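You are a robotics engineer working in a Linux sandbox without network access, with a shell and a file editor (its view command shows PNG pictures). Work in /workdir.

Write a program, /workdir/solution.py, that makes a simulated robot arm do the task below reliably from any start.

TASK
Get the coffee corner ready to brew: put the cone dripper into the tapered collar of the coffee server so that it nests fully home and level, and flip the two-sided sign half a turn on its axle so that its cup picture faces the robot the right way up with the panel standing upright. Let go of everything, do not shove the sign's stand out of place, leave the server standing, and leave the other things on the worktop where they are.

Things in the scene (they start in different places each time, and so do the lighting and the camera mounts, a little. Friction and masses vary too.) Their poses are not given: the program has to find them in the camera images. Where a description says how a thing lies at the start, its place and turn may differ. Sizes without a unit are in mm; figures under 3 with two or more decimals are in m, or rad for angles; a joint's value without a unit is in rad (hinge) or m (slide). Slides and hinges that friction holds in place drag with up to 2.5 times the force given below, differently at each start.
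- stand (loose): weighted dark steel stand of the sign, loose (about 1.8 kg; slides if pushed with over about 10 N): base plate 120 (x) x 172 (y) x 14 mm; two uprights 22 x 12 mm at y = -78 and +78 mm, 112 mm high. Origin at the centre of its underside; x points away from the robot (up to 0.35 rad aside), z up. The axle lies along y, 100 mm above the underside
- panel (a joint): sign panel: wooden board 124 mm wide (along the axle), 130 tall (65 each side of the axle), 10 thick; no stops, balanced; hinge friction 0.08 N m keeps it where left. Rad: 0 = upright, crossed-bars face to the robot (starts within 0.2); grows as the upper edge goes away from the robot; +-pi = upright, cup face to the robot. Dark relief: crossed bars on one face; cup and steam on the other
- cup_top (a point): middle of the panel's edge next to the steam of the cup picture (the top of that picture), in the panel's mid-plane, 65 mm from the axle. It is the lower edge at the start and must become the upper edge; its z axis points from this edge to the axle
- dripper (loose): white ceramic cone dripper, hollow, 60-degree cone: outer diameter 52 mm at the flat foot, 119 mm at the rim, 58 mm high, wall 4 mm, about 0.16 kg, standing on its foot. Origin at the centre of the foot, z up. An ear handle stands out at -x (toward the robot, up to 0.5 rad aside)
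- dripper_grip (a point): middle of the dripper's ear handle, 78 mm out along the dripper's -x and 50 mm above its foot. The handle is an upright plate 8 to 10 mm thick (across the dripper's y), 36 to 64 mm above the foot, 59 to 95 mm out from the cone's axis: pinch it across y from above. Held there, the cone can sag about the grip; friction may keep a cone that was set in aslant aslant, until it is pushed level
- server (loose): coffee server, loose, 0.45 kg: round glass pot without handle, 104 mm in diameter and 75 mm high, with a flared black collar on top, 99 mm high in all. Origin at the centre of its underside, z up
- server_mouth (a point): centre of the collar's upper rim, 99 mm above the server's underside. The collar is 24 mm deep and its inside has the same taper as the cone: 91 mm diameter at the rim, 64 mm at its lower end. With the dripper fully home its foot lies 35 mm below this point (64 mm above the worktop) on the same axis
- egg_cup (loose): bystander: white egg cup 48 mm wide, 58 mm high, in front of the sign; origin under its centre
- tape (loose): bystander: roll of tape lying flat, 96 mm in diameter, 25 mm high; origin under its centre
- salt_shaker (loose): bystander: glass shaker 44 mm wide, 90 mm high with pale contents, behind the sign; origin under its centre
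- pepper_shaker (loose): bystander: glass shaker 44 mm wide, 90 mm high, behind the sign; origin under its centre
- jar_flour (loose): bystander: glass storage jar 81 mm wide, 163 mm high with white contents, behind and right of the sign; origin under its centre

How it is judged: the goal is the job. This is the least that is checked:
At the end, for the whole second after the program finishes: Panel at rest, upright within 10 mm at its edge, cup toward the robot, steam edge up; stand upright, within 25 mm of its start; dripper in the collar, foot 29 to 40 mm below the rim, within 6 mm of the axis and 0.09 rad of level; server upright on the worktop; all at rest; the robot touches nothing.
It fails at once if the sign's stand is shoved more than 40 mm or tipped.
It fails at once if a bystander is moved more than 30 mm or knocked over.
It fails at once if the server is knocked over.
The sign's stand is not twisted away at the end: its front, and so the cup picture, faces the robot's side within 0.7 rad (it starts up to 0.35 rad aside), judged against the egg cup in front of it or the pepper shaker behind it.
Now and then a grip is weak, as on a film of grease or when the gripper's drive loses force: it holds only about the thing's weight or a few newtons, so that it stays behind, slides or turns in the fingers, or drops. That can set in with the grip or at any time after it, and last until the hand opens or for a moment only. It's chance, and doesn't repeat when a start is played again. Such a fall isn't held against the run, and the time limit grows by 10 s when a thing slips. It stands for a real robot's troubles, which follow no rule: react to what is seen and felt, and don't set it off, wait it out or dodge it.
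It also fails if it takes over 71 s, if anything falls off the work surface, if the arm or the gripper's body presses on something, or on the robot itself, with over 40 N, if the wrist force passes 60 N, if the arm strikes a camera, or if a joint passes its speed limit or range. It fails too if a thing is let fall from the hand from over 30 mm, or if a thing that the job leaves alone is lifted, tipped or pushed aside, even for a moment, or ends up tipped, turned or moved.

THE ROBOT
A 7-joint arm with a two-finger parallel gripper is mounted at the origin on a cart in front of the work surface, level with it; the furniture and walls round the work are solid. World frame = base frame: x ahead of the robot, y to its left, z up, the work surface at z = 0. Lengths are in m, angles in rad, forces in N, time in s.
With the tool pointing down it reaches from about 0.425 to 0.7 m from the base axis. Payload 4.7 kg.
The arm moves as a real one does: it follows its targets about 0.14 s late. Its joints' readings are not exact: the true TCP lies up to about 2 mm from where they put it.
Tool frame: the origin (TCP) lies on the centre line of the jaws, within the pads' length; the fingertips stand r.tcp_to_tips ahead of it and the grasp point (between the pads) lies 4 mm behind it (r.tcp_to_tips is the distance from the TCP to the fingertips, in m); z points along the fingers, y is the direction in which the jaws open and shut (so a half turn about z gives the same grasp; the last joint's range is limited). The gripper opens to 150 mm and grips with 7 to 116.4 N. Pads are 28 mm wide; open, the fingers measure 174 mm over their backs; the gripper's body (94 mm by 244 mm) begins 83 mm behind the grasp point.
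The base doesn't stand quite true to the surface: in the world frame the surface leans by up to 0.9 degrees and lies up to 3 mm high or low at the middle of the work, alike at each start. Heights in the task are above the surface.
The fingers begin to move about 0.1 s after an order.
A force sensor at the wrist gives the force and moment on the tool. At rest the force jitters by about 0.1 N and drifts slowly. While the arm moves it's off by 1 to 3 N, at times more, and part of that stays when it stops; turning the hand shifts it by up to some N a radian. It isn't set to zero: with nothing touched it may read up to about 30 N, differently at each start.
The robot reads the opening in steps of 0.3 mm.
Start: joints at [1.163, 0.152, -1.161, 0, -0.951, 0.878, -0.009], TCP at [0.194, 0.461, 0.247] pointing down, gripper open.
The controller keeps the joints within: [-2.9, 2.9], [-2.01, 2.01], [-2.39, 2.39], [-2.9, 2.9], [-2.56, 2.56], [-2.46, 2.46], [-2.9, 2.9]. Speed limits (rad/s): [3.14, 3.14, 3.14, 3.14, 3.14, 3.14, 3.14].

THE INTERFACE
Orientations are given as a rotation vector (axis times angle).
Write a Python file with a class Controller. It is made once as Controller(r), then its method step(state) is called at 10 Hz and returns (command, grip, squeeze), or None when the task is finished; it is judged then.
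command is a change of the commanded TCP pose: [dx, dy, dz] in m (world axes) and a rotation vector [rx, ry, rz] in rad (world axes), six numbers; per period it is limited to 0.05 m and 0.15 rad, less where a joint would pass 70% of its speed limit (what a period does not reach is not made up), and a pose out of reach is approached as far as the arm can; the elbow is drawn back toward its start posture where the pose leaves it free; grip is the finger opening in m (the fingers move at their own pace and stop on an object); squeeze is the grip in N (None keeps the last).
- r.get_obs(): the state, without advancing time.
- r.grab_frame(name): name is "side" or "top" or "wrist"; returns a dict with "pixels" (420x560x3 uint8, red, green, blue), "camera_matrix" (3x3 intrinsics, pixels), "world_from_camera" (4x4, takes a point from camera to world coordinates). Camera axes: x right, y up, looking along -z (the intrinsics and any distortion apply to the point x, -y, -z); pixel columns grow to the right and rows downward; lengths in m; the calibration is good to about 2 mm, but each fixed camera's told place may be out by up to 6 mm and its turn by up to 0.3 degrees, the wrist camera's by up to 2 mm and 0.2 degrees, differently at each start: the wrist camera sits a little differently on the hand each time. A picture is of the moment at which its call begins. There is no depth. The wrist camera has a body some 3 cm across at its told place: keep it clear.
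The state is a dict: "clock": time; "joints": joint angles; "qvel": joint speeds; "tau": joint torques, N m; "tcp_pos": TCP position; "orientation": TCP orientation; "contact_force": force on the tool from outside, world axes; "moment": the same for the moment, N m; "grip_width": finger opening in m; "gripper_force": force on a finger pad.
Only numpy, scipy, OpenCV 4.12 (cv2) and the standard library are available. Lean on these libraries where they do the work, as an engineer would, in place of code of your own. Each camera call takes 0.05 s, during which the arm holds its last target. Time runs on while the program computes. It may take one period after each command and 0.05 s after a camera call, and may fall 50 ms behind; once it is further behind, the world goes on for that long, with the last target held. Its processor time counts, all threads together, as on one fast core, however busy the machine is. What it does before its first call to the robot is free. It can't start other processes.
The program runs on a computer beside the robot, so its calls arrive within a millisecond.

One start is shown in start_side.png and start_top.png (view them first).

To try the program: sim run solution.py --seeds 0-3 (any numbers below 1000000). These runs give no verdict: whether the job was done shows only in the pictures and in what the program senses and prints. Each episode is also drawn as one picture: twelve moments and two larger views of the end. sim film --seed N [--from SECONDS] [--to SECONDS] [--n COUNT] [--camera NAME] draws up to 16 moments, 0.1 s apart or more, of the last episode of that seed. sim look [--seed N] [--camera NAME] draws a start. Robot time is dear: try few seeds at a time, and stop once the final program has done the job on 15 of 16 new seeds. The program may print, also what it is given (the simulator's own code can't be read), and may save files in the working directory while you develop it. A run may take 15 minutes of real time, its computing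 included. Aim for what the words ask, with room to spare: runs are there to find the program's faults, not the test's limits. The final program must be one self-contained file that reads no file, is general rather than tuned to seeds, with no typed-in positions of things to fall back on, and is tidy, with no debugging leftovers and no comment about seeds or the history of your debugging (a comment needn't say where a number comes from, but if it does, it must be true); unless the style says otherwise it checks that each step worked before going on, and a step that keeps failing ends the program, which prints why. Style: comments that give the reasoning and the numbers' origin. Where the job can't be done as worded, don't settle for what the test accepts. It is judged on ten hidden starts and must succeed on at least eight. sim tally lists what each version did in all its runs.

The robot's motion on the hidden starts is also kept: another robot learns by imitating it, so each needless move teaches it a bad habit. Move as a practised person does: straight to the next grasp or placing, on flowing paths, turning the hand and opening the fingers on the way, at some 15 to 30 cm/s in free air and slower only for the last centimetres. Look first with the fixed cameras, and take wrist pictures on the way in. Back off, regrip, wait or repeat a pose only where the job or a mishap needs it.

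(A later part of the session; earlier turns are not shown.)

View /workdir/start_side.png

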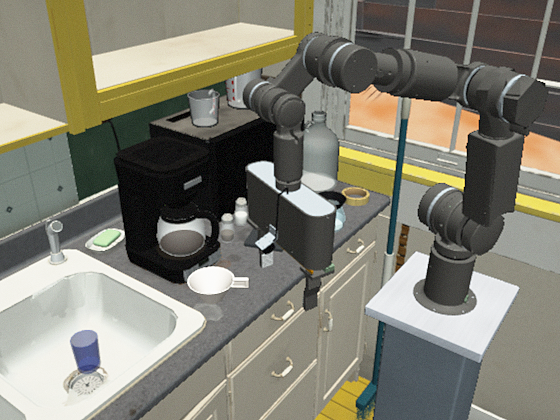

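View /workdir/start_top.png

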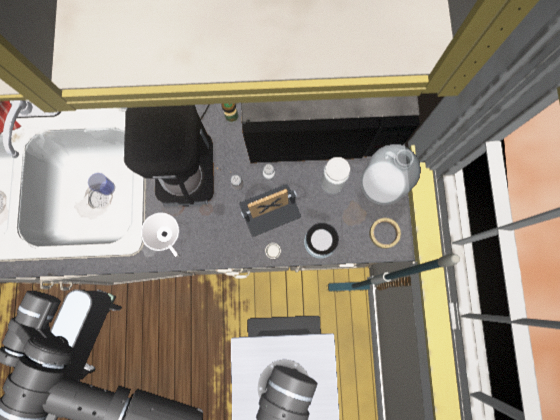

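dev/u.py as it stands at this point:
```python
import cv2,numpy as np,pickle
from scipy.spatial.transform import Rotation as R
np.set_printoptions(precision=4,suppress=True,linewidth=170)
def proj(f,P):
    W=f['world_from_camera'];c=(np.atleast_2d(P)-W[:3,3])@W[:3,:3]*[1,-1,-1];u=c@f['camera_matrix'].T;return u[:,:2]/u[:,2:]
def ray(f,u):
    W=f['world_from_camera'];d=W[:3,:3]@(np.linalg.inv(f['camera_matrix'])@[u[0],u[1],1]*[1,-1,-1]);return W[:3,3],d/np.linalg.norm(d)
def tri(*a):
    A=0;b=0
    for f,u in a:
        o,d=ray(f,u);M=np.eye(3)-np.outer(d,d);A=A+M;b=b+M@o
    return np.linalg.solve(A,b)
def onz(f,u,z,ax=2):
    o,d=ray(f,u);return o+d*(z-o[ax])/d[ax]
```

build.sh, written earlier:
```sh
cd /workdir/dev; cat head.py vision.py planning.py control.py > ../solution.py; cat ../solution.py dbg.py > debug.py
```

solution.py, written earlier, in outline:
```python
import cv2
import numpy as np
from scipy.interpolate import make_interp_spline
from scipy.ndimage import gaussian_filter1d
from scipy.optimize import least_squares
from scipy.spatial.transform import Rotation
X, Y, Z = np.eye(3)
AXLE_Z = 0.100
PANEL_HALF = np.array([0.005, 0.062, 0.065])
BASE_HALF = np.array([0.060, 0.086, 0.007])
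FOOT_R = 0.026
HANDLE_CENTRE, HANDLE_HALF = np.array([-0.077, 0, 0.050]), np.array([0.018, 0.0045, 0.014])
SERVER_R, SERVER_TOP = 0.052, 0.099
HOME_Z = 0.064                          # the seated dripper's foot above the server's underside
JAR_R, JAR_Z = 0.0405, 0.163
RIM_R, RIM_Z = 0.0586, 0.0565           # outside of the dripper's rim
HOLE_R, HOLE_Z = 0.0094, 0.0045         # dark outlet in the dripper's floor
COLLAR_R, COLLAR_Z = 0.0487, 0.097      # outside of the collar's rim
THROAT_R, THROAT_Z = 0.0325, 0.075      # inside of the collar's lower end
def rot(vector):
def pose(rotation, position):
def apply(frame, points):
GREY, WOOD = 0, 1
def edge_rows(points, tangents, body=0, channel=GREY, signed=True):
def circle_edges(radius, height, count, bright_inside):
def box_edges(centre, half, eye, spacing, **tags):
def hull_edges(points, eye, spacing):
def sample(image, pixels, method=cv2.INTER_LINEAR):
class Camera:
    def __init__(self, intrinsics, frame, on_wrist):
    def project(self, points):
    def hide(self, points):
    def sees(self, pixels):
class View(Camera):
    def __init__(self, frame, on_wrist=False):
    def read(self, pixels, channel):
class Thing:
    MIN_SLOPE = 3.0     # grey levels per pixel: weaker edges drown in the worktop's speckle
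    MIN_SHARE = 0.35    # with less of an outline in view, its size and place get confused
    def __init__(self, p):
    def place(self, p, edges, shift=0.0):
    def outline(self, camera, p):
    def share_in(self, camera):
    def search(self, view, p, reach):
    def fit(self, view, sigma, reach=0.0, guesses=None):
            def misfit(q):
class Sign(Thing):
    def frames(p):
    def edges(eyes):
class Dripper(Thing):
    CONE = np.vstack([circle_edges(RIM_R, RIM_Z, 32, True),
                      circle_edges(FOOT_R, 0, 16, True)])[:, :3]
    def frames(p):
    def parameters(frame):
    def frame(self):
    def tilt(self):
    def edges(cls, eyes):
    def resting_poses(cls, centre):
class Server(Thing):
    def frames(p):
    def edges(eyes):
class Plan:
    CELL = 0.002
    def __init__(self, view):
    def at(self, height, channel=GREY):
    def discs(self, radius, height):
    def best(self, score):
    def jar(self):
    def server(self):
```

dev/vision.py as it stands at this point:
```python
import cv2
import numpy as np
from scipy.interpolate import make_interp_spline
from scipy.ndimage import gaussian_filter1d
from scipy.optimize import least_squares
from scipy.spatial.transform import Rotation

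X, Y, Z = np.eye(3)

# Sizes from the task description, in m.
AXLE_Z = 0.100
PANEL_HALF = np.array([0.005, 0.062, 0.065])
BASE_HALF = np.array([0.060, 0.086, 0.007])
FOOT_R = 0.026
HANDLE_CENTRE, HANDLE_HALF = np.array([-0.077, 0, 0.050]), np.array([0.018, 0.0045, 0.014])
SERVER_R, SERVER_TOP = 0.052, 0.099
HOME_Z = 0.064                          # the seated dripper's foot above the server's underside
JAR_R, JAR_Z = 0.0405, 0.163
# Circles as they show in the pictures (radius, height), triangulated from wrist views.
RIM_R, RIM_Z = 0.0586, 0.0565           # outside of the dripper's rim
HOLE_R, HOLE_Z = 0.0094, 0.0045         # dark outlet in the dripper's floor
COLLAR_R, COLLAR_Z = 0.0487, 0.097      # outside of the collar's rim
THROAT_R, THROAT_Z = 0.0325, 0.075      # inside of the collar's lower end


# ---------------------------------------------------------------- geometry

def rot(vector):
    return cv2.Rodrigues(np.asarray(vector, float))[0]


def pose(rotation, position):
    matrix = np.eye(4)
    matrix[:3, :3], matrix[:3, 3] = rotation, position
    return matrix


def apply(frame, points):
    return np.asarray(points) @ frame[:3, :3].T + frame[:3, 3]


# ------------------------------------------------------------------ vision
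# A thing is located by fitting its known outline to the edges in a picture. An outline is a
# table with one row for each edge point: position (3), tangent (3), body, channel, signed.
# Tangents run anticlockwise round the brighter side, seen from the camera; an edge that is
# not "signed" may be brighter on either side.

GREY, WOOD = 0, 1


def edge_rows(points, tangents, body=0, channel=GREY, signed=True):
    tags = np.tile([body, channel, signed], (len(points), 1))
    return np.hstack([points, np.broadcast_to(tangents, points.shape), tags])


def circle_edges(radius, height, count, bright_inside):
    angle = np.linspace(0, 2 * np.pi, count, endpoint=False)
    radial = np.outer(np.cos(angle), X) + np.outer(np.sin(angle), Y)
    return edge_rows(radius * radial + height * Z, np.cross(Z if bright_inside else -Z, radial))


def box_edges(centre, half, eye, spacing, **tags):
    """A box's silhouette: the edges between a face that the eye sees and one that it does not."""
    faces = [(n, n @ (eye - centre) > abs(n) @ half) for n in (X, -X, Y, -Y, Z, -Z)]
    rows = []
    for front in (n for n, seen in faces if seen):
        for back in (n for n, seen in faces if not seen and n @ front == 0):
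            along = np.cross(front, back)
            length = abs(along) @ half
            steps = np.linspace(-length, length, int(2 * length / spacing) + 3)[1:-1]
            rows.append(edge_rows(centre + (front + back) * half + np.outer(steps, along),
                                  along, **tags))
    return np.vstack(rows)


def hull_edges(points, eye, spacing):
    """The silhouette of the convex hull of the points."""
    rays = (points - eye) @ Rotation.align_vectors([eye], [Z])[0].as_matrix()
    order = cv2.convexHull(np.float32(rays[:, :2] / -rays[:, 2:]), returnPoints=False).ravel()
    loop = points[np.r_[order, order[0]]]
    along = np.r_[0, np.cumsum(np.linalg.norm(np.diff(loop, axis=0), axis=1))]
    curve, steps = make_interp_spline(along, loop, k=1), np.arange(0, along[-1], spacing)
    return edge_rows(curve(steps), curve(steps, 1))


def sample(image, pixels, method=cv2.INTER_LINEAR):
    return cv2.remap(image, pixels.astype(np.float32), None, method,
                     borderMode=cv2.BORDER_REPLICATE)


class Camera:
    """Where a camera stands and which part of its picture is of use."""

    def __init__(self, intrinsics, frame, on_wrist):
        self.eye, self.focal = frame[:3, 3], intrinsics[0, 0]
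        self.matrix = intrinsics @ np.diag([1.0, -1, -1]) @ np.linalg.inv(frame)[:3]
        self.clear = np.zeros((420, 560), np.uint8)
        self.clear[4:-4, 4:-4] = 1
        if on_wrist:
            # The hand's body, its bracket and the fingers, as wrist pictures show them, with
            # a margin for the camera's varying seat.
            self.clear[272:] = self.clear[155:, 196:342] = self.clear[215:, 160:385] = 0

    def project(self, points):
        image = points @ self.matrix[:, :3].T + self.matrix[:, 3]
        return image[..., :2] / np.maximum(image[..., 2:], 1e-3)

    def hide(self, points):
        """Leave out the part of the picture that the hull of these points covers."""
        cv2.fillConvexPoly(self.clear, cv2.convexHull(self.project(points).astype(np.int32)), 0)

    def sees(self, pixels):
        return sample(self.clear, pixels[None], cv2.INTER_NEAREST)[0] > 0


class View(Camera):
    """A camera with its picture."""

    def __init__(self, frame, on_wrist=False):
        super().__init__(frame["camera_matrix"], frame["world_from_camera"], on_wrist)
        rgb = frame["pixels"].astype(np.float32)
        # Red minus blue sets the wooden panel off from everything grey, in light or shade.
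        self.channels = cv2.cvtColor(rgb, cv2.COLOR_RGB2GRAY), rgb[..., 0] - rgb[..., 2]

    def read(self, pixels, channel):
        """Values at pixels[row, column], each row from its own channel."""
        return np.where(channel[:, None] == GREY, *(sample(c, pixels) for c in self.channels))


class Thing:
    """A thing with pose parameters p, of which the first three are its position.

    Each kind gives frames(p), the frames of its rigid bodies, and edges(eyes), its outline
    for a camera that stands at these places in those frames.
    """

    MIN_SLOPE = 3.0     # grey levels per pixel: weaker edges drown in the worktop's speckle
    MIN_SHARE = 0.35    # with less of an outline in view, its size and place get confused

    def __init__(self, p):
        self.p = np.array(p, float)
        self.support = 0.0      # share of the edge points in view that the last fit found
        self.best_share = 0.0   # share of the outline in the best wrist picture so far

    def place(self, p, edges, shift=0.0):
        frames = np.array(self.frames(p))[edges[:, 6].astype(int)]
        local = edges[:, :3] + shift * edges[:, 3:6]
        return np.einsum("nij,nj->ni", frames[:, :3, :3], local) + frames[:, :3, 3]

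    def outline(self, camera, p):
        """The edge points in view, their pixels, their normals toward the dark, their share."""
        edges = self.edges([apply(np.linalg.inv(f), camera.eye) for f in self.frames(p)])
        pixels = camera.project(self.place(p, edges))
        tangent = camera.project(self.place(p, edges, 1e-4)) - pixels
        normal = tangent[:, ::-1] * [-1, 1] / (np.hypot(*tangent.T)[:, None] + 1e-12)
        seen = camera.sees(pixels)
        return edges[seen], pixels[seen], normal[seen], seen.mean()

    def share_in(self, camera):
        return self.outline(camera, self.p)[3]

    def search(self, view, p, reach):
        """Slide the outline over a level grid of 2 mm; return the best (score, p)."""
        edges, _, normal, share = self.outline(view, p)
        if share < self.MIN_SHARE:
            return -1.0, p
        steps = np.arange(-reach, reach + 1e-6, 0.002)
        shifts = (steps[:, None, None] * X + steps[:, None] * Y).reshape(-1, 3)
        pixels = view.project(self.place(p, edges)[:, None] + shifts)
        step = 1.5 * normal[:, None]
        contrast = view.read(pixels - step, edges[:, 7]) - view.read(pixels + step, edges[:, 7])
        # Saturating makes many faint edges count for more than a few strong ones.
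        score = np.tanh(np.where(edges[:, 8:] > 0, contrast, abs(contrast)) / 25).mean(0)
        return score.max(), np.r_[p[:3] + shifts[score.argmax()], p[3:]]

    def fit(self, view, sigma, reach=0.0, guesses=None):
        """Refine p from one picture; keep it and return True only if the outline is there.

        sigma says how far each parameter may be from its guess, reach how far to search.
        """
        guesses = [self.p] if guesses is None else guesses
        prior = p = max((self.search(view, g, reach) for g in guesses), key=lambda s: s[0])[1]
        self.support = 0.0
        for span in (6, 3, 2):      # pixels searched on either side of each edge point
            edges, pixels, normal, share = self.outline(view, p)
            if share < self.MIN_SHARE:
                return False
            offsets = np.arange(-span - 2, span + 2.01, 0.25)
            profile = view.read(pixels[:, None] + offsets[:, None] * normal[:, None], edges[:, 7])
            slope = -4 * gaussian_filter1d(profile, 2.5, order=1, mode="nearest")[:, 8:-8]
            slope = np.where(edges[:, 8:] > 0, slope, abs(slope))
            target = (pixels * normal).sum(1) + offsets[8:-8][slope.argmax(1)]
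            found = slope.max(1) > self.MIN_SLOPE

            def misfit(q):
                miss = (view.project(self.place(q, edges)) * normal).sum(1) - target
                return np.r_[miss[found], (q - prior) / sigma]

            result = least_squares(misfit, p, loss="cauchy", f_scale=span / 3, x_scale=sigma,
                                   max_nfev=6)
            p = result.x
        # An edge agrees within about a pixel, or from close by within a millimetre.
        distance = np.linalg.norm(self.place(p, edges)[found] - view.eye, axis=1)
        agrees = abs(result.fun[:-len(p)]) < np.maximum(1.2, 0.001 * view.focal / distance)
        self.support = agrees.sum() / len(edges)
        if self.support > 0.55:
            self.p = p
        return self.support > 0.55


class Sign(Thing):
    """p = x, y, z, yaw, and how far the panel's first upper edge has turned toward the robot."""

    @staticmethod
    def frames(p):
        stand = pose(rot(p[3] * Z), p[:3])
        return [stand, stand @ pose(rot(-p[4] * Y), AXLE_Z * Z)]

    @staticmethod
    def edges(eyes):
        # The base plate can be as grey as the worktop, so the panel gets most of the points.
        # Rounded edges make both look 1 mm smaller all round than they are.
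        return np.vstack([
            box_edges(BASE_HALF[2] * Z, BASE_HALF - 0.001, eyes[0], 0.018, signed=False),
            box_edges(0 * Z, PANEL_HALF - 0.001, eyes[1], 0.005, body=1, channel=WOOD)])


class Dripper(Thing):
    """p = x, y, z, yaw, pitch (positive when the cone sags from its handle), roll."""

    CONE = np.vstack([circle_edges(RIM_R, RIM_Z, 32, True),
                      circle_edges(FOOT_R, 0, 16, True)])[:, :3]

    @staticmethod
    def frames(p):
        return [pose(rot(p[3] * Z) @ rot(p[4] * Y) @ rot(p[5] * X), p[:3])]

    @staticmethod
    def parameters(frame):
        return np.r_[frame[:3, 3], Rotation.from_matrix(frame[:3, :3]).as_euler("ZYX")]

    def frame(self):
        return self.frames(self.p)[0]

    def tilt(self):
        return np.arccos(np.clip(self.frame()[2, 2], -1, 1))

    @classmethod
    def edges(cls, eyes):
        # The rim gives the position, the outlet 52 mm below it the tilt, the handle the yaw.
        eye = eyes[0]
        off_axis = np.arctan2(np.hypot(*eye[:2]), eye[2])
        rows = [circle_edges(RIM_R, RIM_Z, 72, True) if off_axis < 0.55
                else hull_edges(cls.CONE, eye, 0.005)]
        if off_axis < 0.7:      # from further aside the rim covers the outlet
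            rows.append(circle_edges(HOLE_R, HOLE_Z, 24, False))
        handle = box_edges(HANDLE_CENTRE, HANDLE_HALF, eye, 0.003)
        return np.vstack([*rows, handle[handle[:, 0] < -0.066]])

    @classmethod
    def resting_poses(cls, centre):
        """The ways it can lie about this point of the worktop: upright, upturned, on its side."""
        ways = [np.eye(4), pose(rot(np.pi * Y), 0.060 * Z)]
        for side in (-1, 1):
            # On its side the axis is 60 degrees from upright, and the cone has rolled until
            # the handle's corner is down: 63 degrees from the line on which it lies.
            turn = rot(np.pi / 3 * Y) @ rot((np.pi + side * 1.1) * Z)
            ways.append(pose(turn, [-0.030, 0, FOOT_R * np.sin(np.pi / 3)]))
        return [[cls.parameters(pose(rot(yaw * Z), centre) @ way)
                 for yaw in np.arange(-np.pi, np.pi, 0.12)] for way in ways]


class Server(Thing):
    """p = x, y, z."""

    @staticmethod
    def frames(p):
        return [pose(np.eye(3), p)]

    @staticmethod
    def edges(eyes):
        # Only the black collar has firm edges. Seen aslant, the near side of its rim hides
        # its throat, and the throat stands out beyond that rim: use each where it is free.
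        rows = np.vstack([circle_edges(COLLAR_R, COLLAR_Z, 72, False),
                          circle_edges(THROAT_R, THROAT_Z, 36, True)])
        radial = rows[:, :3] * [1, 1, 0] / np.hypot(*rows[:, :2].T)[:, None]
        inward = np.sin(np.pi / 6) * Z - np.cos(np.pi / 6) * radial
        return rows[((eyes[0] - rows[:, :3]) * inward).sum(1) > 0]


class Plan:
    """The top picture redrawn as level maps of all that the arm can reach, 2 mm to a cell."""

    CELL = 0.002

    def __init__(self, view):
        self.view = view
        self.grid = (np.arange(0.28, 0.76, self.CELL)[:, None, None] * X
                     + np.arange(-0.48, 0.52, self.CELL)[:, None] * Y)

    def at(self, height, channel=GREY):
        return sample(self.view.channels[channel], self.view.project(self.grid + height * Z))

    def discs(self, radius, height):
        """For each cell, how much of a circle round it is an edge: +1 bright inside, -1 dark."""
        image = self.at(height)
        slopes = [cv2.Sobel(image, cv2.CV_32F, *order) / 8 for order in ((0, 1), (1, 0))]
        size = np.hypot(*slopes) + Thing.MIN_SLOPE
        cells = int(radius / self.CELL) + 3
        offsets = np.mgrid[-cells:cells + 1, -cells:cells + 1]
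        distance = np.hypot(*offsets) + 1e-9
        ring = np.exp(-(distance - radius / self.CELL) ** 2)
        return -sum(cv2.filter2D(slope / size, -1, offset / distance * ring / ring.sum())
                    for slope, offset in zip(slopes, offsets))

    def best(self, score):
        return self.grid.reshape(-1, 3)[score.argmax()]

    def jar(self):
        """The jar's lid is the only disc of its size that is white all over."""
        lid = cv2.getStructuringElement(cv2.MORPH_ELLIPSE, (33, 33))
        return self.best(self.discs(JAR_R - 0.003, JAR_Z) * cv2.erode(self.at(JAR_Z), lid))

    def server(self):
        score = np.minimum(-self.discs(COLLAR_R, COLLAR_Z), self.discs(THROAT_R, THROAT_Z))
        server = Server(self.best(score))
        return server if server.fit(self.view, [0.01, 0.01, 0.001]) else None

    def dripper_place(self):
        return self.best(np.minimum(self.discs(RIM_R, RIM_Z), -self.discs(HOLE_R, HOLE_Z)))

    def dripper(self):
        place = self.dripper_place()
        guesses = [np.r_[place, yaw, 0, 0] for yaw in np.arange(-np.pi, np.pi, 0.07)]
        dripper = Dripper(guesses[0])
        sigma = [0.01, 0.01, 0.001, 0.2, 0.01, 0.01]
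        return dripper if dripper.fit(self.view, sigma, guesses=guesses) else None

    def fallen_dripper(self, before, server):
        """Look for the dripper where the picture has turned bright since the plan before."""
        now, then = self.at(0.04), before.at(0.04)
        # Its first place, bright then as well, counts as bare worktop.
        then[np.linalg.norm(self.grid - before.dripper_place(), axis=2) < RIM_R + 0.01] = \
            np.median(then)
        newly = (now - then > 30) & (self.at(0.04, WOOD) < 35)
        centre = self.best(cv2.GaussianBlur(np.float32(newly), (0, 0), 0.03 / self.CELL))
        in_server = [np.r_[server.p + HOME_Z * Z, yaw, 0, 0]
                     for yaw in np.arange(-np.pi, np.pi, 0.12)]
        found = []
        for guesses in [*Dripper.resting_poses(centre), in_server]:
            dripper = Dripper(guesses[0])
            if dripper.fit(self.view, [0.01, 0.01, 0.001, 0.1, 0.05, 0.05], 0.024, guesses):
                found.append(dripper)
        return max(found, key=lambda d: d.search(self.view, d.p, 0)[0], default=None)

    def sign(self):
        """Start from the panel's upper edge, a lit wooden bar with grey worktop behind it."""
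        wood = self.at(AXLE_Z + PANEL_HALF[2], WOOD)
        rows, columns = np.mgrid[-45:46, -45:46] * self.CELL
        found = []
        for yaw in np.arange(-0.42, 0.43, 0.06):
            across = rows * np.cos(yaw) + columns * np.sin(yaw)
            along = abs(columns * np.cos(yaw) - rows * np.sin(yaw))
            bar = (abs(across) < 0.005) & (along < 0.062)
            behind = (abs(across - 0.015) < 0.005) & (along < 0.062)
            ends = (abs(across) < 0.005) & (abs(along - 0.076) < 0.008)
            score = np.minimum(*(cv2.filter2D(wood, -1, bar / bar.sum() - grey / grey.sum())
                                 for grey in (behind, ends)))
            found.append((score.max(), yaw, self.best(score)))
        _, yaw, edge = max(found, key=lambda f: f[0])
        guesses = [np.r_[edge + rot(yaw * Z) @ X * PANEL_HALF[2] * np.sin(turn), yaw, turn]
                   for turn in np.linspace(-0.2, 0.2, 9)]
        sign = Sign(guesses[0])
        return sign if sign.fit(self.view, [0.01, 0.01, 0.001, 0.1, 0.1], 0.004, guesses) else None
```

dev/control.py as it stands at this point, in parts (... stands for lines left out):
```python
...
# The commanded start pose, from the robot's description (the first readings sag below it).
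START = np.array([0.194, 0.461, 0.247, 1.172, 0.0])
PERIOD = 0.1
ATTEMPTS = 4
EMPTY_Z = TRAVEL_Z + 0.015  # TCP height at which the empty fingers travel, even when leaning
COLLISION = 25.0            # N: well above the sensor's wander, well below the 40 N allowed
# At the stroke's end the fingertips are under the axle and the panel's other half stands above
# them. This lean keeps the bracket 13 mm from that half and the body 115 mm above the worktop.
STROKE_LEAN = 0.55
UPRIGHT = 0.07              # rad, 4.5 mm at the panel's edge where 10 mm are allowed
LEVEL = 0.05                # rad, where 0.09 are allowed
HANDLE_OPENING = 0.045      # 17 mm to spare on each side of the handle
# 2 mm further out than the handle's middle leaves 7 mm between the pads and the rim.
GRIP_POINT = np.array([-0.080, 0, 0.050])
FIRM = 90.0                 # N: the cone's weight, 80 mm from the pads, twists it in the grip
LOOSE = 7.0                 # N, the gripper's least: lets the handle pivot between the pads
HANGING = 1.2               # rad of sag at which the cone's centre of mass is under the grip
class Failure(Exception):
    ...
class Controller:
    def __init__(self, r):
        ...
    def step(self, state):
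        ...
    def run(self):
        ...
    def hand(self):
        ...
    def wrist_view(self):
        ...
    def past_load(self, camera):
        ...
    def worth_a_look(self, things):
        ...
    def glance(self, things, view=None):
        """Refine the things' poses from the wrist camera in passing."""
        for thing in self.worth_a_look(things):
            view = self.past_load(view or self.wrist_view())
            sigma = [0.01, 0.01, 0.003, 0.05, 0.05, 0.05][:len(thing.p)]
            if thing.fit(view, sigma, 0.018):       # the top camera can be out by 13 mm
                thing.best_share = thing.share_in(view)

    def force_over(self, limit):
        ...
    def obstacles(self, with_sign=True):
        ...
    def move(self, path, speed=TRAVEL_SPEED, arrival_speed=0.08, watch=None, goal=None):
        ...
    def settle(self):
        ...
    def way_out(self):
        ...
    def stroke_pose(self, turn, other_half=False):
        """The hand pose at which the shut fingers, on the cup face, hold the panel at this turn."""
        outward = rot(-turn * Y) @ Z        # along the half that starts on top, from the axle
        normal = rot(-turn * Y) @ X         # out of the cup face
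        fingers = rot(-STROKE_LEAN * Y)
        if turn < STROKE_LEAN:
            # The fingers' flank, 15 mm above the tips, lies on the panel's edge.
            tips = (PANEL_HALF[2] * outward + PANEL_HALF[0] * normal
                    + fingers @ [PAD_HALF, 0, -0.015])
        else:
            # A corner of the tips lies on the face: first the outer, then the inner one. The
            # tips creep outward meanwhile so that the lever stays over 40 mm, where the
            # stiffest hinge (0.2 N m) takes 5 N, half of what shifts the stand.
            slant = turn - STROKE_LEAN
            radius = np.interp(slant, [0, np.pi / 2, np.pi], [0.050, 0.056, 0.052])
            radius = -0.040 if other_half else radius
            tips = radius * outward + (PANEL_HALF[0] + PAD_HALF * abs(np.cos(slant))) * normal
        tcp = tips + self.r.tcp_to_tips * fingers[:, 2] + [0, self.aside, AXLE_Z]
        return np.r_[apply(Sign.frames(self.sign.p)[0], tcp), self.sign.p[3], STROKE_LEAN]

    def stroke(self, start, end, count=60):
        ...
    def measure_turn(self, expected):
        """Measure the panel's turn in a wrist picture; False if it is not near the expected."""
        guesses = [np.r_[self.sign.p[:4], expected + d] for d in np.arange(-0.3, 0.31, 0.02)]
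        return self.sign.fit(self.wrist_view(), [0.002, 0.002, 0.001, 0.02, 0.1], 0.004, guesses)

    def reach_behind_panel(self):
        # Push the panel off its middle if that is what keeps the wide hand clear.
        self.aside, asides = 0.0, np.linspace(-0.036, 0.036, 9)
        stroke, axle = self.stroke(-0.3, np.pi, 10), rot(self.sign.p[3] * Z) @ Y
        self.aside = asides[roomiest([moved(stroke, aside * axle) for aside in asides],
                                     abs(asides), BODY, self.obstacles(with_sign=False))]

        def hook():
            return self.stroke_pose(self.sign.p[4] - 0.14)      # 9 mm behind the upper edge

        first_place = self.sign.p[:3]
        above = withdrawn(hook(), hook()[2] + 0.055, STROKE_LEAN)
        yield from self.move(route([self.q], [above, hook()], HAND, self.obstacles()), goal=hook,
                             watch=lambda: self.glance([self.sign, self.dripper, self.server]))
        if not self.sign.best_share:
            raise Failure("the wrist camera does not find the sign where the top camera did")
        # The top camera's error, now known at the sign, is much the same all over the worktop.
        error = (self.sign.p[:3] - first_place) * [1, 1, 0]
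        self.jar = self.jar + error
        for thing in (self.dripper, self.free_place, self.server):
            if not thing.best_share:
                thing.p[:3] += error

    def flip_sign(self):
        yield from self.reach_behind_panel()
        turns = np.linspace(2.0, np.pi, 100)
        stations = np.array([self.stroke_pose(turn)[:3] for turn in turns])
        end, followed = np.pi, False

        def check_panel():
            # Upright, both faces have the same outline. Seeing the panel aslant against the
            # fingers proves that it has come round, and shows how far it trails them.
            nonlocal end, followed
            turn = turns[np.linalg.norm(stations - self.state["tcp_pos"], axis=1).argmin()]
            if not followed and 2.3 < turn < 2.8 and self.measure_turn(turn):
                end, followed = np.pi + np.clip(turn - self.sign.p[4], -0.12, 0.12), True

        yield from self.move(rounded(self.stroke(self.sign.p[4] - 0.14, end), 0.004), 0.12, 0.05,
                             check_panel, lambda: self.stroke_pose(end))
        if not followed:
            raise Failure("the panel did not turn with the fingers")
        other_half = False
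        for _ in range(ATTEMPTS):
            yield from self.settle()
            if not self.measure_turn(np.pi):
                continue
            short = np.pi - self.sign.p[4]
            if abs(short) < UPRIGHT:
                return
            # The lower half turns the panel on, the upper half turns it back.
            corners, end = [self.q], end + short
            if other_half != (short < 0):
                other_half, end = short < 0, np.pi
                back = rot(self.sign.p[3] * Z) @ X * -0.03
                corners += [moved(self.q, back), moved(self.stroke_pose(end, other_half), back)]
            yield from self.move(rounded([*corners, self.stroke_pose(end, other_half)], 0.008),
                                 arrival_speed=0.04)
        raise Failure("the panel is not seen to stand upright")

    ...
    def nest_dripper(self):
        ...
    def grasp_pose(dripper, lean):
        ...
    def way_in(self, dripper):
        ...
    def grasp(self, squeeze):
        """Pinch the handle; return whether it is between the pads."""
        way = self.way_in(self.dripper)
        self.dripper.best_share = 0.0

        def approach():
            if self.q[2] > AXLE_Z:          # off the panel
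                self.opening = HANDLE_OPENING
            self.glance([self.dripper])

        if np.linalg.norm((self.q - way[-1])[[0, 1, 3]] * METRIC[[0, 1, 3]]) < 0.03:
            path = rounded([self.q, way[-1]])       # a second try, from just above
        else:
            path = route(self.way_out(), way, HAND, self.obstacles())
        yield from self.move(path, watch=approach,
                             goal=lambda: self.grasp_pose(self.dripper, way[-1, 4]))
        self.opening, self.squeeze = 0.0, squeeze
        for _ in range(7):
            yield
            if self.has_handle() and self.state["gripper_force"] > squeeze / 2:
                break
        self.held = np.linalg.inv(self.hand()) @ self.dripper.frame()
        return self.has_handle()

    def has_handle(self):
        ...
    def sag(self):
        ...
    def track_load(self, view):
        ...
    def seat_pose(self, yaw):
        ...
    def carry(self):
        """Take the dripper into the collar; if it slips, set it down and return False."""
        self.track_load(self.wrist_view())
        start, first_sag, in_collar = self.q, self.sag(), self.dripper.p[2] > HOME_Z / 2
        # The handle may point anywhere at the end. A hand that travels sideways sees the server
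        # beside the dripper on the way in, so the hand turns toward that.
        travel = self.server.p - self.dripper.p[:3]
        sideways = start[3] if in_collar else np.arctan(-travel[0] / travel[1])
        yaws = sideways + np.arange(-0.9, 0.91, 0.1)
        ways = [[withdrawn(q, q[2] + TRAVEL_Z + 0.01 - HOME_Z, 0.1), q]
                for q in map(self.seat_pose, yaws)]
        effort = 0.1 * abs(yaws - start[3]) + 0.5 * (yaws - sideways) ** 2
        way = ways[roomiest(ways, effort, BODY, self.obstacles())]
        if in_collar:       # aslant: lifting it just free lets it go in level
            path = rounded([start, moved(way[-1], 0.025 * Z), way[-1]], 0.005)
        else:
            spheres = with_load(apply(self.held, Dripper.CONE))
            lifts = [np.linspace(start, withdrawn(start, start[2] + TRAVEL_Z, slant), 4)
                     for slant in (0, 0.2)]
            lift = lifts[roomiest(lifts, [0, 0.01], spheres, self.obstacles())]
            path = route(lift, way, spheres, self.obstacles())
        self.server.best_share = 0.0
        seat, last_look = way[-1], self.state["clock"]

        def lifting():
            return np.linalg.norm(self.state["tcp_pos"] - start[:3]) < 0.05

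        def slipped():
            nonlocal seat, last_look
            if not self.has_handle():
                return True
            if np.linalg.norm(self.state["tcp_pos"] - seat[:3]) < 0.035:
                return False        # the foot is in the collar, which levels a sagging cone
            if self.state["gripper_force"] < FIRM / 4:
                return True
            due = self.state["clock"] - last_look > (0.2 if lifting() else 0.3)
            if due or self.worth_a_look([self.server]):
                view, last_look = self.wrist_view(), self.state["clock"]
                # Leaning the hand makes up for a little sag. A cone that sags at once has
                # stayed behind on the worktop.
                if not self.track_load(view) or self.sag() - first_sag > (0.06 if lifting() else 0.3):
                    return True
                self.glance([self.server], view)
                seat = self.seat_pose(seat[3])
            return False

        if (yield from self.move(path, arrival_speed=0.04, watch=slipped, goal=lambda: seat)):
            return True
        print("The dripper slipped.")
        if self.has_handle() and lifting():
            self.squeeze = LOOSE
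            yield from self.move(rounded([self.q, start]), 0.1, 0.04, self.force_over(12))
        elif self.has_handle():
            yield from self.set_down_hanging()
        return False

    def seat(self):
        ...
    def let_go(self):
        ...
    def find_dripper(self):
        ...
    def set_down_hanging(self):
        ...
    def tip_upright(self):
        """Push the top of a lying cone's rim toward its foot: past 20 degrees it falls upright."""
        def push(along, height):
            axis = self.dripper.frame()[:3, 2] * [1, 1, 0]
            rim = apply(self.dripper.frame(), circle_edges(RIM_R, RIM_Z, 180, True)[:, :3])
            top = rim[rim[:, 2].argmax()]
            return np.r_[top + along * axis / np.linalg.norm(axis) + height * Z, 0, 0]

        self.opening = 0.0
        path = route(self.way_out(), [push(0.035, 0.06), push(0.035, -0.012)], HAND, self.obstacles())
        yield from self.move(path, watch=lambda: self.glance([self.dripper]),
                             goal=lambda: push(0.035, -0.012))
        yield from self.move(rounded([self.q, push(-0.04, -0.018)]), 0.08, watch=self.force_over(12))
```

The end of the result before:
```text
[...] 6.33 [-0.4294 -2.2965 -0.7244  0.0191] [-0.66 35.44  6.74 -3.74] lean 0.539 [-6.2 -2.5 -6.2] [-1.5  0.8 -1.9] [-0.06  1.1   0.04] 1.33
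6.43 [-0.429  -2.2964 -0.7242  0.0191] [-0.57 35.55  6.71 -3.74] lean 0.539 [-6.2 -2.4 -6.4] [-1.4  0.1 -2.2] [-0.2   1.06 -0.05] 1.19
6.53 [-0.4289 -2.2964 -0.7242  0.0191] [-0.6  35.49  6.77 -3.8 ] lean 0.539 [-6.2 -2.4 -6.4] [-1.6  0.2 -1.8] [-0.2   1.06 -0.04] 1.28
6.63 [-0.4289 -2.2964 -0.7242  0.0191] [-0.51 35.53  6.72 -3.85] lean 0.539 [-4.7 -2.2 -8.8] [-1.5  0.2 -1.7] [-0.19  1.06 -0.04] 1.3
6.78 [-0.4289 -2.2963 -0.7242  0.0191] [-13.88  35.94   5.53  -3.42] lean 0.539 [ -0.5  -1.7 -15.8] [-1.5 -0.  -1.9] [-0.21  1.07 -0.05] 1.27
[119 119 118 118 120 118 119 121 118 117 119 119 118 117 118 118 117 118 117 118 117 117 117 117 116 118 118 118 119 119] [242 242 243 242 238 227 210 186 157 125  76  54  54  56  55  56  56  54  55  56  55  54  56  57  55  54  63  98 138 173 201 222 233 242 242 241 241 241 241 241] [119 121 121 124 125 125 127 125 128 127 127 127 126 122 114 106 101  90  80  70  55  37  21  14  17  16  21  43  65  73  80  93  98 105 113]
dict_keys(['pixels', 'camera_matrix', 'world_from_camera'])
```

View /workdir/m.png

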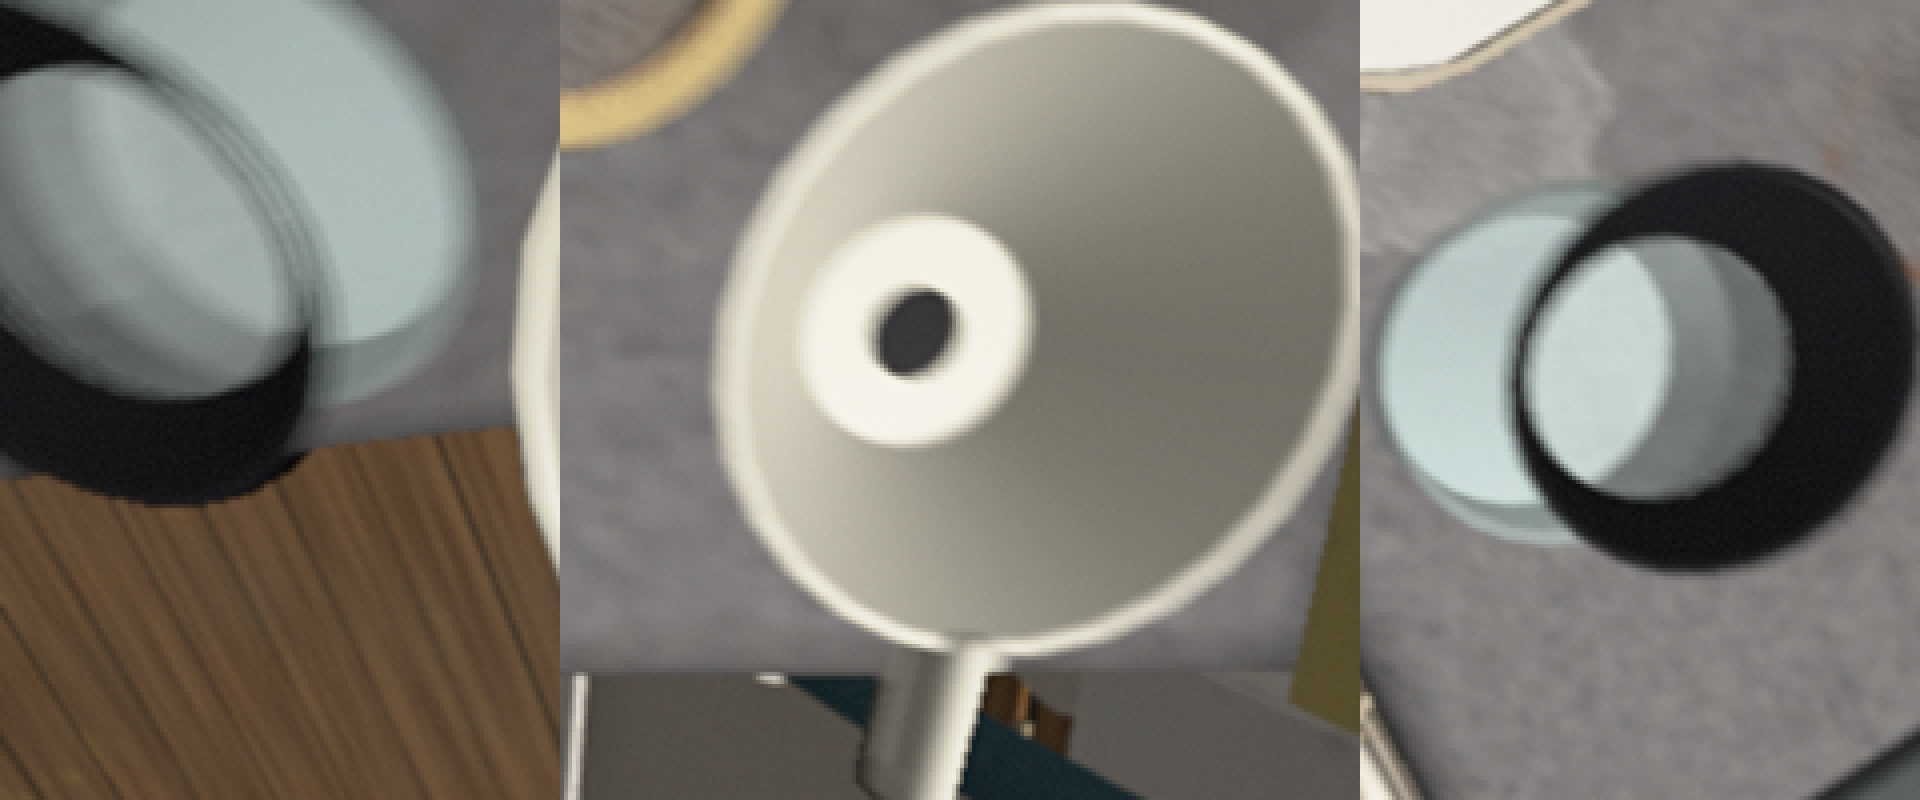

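```bash
cd /workdir/dev; cat > ed.py <<'E'
def edit(fn,*pairs):
    s=open(fn).read()
    for a,b in zip(pairs[::2],pairs[1::2]):
        if isinstance(a,tuple):
            i=s.index(a[0]);j=s.index(a[1],i) if a[1] else len(s);s=s[:i]+b+s[j:]
        else:
            assert a in s,a;s=s.replace(a,b)
    open(fn,'w').write(s)
E
python3 - <<'E'
from ed import edit
edit('vision.py',
("            offsets = np.arange(-span - 2","        if self.support > 0.55"),
'''            offset, slope, width = view.find_edges(pixels, normal, edges, span)
            target, found = (pixels * normal).sum(1) + offset, slope > self.MIN_SLOPE
            # Neighbouring points err alike: together they count as four independent ones.
            stiffness = np.sqrt(len(edges) / 4) / np.array(sigma)

            def misfit(q):
                miss = (view.project(self.place(q, edges)) * normal).sum(1) - target
                return np.r_[miss[found], (q - prior) * stiffness]

            result = least_squares(misfit, p, loss=partial(edge_loss, priors=len(p)),
                                   f_scale=span / 3, x_scale=sigma, max_nfev=6)
            p = result.x
        # An edge agrees within about a pixel, within its blur, or close by within a millimetre.
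        millimetre = 0.001 * view.focal / np.linalg.norm(self.place(p, edges) - view.eye, axis=1)
        tolerance = np.maximum(width, millimetre).clip(1.2)[found]
        self.support = (abs(result.fun[:-len(p)]) < tolerance).sum() / len(edges)
''',
'''

class Thing:''','''
    def find_edges(self, pixels, normal, edges, span):
        """Offset along its normal, slope and width of the strongest edge near each point.

        A moving camera smears edges by up to 10 pixels, so several widths are tried. Weighted
        by its root, the width that matches an edge's own responds the most.
        """
        widths, offsets = np.array([0.6, 1.4, 2.6]), np.arange(-span - 6, span + 6.01, 0.25)
        profile = self.read(pixels[:, None] + offsets[:, None] * normal[:, None], edges[:, 7])
        near = abs(offsets) <= span
        slope = np.array([-4 * gaussian_filter1d(profile, 4 * w, order=1, mode="nearest")[:, near]
                          for w in widths])
        slope = np.where(edges[:, 8:] > 0, slope, abs(slope))
        width = (slope.max(2) * np.sqrt(widths)[:, None]).argmax(0)
        slope = slope[width, np.arange(len(width))]
        return offsets[near][slope.argmax(1)], slope.max(1), widths[width]


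def edge_loss(z, priors):
    """Cauchy loss, which discounts stray edges, but plain squares for the priors at the end."""
    rho = np.array([np.log1p(z), 1 / (1 + z), -1 / (1 + z) ** 2])
    rho[:, -priors:] = z[-priors:], np.ones(priors), np.zeros(priors)
    return rho


class Thing:''',
"import cv2\n","from functools import partial\n\nimport cv2\n",
'''        return np.vstack([
            box_edges(BASE_HALF[2] * Z, BASE_HALF - 0.001, eyes[0], 0.018, signed=False),
            box_edges(0 * Z, PANEL_HALF - 0.001, eyes[1], 0.005, body=1, channel=WOOD)])''',
'''        return np.vstack([
            box_edges(BASE_HALF[2] * Z, BASE_HALF - 0.001, eyes[0], 0.018, signed=False),
            box_edges(np.zeros(3), PANEL_HALF - 0.001, eyes[1], 0.005, body=1, channel=WOOD)])''')
edit('control.py',
("            # A corner of the tips lies","            radius = -0.040"),
'''            # A corner of the tips lies on the face: first the outer, then the inner one. The
            # tips creep outward meanwhile so that the lever stays over 40 mm, where the
            # stiffest hinge (0.2 N m) takes 5 N, half of what shifts the stand. At the end,
            # where the push is level, their sliding down also presses the stand to the worktop.
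            slant = turn - STROKE_LEAN
            radius = np.interp(turn, [STROKE_LEAN, 2.1, 2.8, 3.0, np.pi],
                               [0.050, 0.056, 0.056, 0.058, 0.061])
''',
"keeps the bracket 13 mm from that half and the body 115 mm above the worktop.","keeps the bracket 8 mm from that half and the body above the server's height.",
"np.linspace(-0.036, 0.036, 9)","np.linspace(-0.03, 0.03, 7)",
'''            sigma = [0.01, 0.01, 0.003, 0.05, 0.05, 0.05][:len(thing.p)]''',
'''            # Height is held tightly: blur changes a thing's apparent size, whereas the worktop
            # measures level to about 2 mm.
            sigma = [0.01, 0.01, 0.001, 0.05, 0.05, 0.05][:len(thing.p)]''',
'''        other_half = False
        for _''','''        other_half, place = False, self.sign.p[:2]
        for _''',
'''            if abs(short) < UPRIGHT:
                return
''','''            # If it is the stand that gives way, more pushing does more harm than 8 mm of lean.
            slid = np.linalg.norm(self.sign.p[:2] - place)
            if abs(short) < (UPRIGHT if slid < 0.005 else 0.12):
                return
            if slid > 0.012:
                raise Failure("the stand slides instead of the panel turning")
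''',
'''        self.dripper.best_share = 0.0

        def approach():
''','''        self.dripper.best_share, far = 0.0, True

        def approach():
            nonlocal far
''',
'''            self.glance([self.dripper])

''','''            if far and np.linalg.norm(self.state["tcp_pos"] - way[-1, :3]) < 0.08:
                self.dripper.best_share, far = 0.0, False   # part of it, close and sharp, is better
            self.glance([self.dripper])

''',
("        # The handle may point anywhere","        yaws = sideways"),
'''        # The handle may point anywhere at the end. A hand that travels sideways, and a little
        # backward, sees the server beside the dripper on the way in, so it turns toward that.
        travel = self.server.p - self.dripper.p[:3]
        sideways = (start[3] if in_collar else
                    np.clip(np.arctan(-travel[0] / travel[1]) - 0.2 * np.sign(travel[1]), -0.6, 0.6))
''',
'''        self.server.best_share = 0.0
''','''        # Seen in one picture with the dripper, the server is free of the camera's own errors.
        self.server.best_share /= 2
''')
E
sh build.sh; python3 ttop.py | grep -c None; python3 dry.py; cat > refit.py <<'E'
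import sys;sys.path.insert(0,'/workdir')
from u import *
import solution as S,time
for f in sys.argv[1:]:
  L=pickle.load(open(f,'rb'))
  for t,i,n,ok,sup,p in L['fits'][3:]:
    if sup>.97: continue
    th=getattr(S,n)(p);th.p[2]=0 if p[2]<.01 else p[2];t0=time.time()
    th.fit(S.View(L['frames'][i][2],True),[.01,.01,.001,.05,.05,.05][:len(p)],.018);print('%.2f'%t,n,'%.2f -> %.2f'%(sup,th.support),th.p,'%.3f'%(time.time()-t0))
E
python3 refit.py ../data/r43851247.pkl ../data/r37746162.pkl
```

```text
0
3 12.3 {} aside 0.030 lean -0.0 yaw 0.1 shares 0.73 0.50 0.81
4 12.7 {'carry': (16, 1)} aside -0.020 lean -0.0 yaw 0.4 shares 0.95 0.50 1.00
9 12.6 {'carry': (7, 1), 'seat': (7, 1)} aside 0.000 lean -0.2 yaw -0.3 shares 0.68 0.55 0.99
13 13.2 {} aside 0.000 lean -0.0 yaw 0.2 shares 0.77 0.50 1.00
16 12.3 {'carry': (6, 1), 'seat': (6, 1)} aside 0.000 lean 0.1 yaw -0.2 shares 0.88 0.59 1.00
24 12.3 {'carry': (11, 1)} aside 0.000 lean -0.0 yaw 0.1 shares 0.85 0.52 0.94
25 13.6 {} aside 0.000 lean -0.0 yaw 0.1 shares 0.87 0.53 0.44
28 13.0 {'carry': (10, 1)} aside 0.000 lean -0.0 yaw 0.2 shares 0.95 0.51 0.85
29 12.6 {'carry': (13, 5), 'seat': (13, 5)} aside 0.000 lean -0.0 yaw 0.3 shares 0.92 0.50 0.45
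42 12.5 {'carry': (6, 1), 'seat': (6, 1)} aside 0.000 lean -0.0 yaw -0.1 shares 0.85 0.55 0.92
44 11.7 {'move': (4, 6), 'grasp': (7, 6)} aside 0.000 lean -0.0 yaw 0.1 shares 0.80 0.53 1.00
48 12.1 {} aside 0.000 lean -0.0 yaw 0.3 shares 0.90 0.50 1.00
49 12.9 {'carry': (3, 1)} aside 0.000 lean -0.0 yaw 0.1 shares 0.74 0.51 1.00
51 12.7 {} aside 0.000 lean -0.0 yaw 0.1 shares 0.92 0.50 0.93
52 12.6 {'carry': (3, 1)} aside 0.000 lean -0.0 yaw 0.1 shares 0.92 0.53 0.44
54 12.3 {} aside 0.030 lean -0.0 yaw 0.3 shares 0.85 0.50 0.93
55 12.5 {'carry': (12, 1)} aside -0.010 lean -0.0 yaw 0.2 shares 0.92 0.50 0.51
58 13.7 {'move': (4, 6), 'grasp': (7, 6)} aside 0.030 lean -0.0 yaw 0.1 shares 0.85 0.51 0.84
68 12.7 {'move': (4, 6), 'grasp': (7, 6)} aside 0.000 lean -0.0 yaw 0.1 shares 0.70 0.50 1.00
71 12.2 {} aside 0.000 lean -0.0 yaw 0.2 shares 0.85 0.50 0.75
74 13.5 {'grasp': (5, 4), 'carry': (11, 4)} aside 0.000 lean -0.3 yaw -0.1 shares 0.84 0.54 0.67
77 12.3 {'move': (13, 6), 'grasp': (0, 5), 'carry': (0, 5)} aside -0.030 lean -0.5 yaw 0.3 shares 0.95 0.58 0.50
79 13.8 {} aside 0.000 lean -0.0 yaw 0.2 shares 0.97 0.50 0.71
0.98 Server 0.70 -> 0.96 [ 0.4389  0.3488 -0.0001] 0.025
1.13 Server 0.77 -> 0.95 [ 0.4391  0.3486 -0.0001] 0.020
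1.68 Sign 0.78 -> 0.97 [ 0.4678  0.091  -0.      0.1181 -0.0316] 0.029
1.93 Sign 0.76 -> 0.84 [ 0.4676  0.0914 -0.      0.1175 -0.0241] 0.031
2.18 Sign 0.83 -> 0.96 [ 0.4682  0.0912 -0.      0.1191 -0.0247] 0.033
5.03 Sign 0.79 -> 0.76 [ 0.4661  0.0906 -0.0002  0.1204  2.4031] 0.034
5.88 Sign 0.85 -> 0.64 [ 0.4676  0.092  -0.0004  0.1243  3.0942] 0.030
6.63 Sign 0.80 -> 0.53 [0.4683 0.0927 0.     0.1226 3.122 ] 0.031
8.38 Dripper 0.84 -> 0.96 [ 0.4466 -0.329   0.     -0.0994  0.0144 -0.03  ] 0.032
8.53 Dripper 0.70 -> 0.80 [ 0.4468 -0.3271 -0.     -0.0934  0.0145 -0.0136] 0.034
8.78 Dripper 0.69 -> 0.86 [ 0.4467 -0.3284 -0.0001 -0.112   0.0212 -0.0331] 0.036
13.28 Server 0.49 -> 0.68 [ 0.4399  0.3512 -0.    ] 0.020
1.27 Server 0.90 -> 0.95 [ 0.4838  0.3288 -0.0001] 0.015
1.82 Sign 0.78 -> 0.80 [ 0.4339  0.0428 -0.      0.0059  0.1163] 0.021
1.98 Sign 0.81 -> 0.85 [ 0.434   0.0431 -0.      0.0072  0.1149] 0.030
2.23 Sign 0.83 -> 0.92 [0.4341 0.0426 0.     0.0061 0.1137] 0.036
2.67 Dripper 0.71 -> 0.80 [ 0.5681 -0.1939 -0.      0.0232  0.0083 -0.0036] 0.039
2.83 Dripper 0.66 -> 0.69 [ 0.5685 -0.1943 -0.     -0.0258  0.0034 -0.0122] 0.041
4.97 Sign 0.84 -> 0.63 [ 0.4327  0.0436 -0.0002  0.0105  2.2527] 0.036
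5.92 Sign 0.87 -> 0.86 [ 0.4342  0.0424 -0.0003  0.0094  3.225 ] 0.034
6.58 Dripper 0.57 -> 0.64 [ 0.5685 -0.1971 -0.     -0.0267  0.0418 -0.0385] 0.036
6.83 Dripper 0.52 -> 0.64 [ 0.5682 -0.1965 -0.     -0.0263  0.0415 -0.0381] 0.040
6.97 Dripper 0.57 -> 0.61 [ 0.5679 -0.1934  0.     -0.0394  0.0108 -0.006 ] 0.033
```

```bash
cd /workdir/dev; python3 - <<'E'
from ed import edit
edit('vision.py','''        for span in (6, 3, 2):      # pixels searched on either side of each edge point
''','''        # Pixels searched on either side of each edge point: more where the thing looms large.
        close = view.focal / np.linalg.norm(p[:3] - view.eye) > 1000
        for span in (12, 6, 3, 2) if close else (6, 3, 2):
''')
edit('control.py',"[0.002, 0.002, 0.001, 0.02, 0.1]","[0.005, 0.005, 0.005, 0.05, 0.2]")
E
sh build.sh; cd ..; python3 dev/show.py data/r37746162.pkl i 2.5 7; sim run dev/debug.py --seeds 31,44,8,25
```

View /workdir/m.png

```text
seed 31: ran (9.82 s, 0.42 s of it while the program computed)
  peaks (forces smoothed over 0.04 s; joint_speed as a share of its limit): {'wrist_N': 34.7, 'joint_speed': 0.19}
  printed:
    Stopped: the panel is not seen to stand upright.
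    /workdir/data/r58459359.pkl
    sign [ 0.6289  0.0879 -0.0018  0.016   3.2194] moved [ 0.0068  0.0008 -0.0017  0.0315] sup 0.88 aside -0.03 frames 12 failed [(8.4, 'Sign', 0.0), (8.4, 'Sign', 0.0), (8.5, 'Sign', 0.0)]
    dripper-server [ 0.046  -0.3235  0.0001] tilt 0.000 share 0.87
seed 44: ran (14.45 s, 0.3 s of it while the program computed)
  peaks (forces smoothed over 0.04 s; joint_speed as a share of its limit): {'wrist_N': 8.7, 'joint_speed': 0.42}
  printed:
    Done: the sign is flipped and the dripper sits level in the server.
    /workdir/data/r79342637.pkl
    sign [ 0.5567 -0.0314 -0.001   0.3321  3.1856] moved [-0.0024  0.002  -0.001  -0.0081] sup 0.88 aside 0.0 frames 23 failed []
    dripper-server [0.0018 0.0023 0.0664] tilt 0.013 share 0.90
seed 8: ran (16.71 s, 0.36 s of it while the program computed)
  peaks (forces smoothed over 0.04 s; joint_speed as a share of its limit): {'wrist_N': 9.06, 'joint_speed': 0.65}
  printed:
    Done: the sign is flipped and the dripper sits level in the server.
    /workdir/data/r85479655.pkl
    sign [ 0.5482 -0.0139 -0.0019  0.2033  3.1693] moved [ 0.0008  0.0005 -0.0019  0.0007] sup 0.81 aside 0.020000000000000004 frames 25 failed [(0.9, 'Dripper', 0.43)]
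    dripper-server [ 0.001  -0.0001  0.0652] tilt 0.013 share 0.74
seed 25: ran (16.51 s, 0.36 s of it while the program computed)
  peaks (forces smoothed over 0.04 s; joint_speed as a share of its limit): {'wrist_N': 9.4, 'joint_speed': 0.49}
  printed:
    Done: the sign is flipped and the dripper sits level in the server.
    /workdir/data/r78000879.pkl
    sign [ 0.491   0.0118 -0.0029 -0.0875  3.2056] moved [ 0.0012 -0.0011 -0.0028  0.0002] sup 0.88 aside 0.0 frames 25 failed []
    dripper-server [ 0.0006 -0.0009  0.0649] tilt 0.011 share 0.81
seed 8 drawn, picture: /workdir/pics/film_11_8.png
seed 25 drawn, picture: /workdir/pics/film_11_25.png
seed 31 drawn, picture: /workdir/pics/film_11_31.png
seed 44 drawn, picture: /workdir/pics/film_11_44.png
4 run
```

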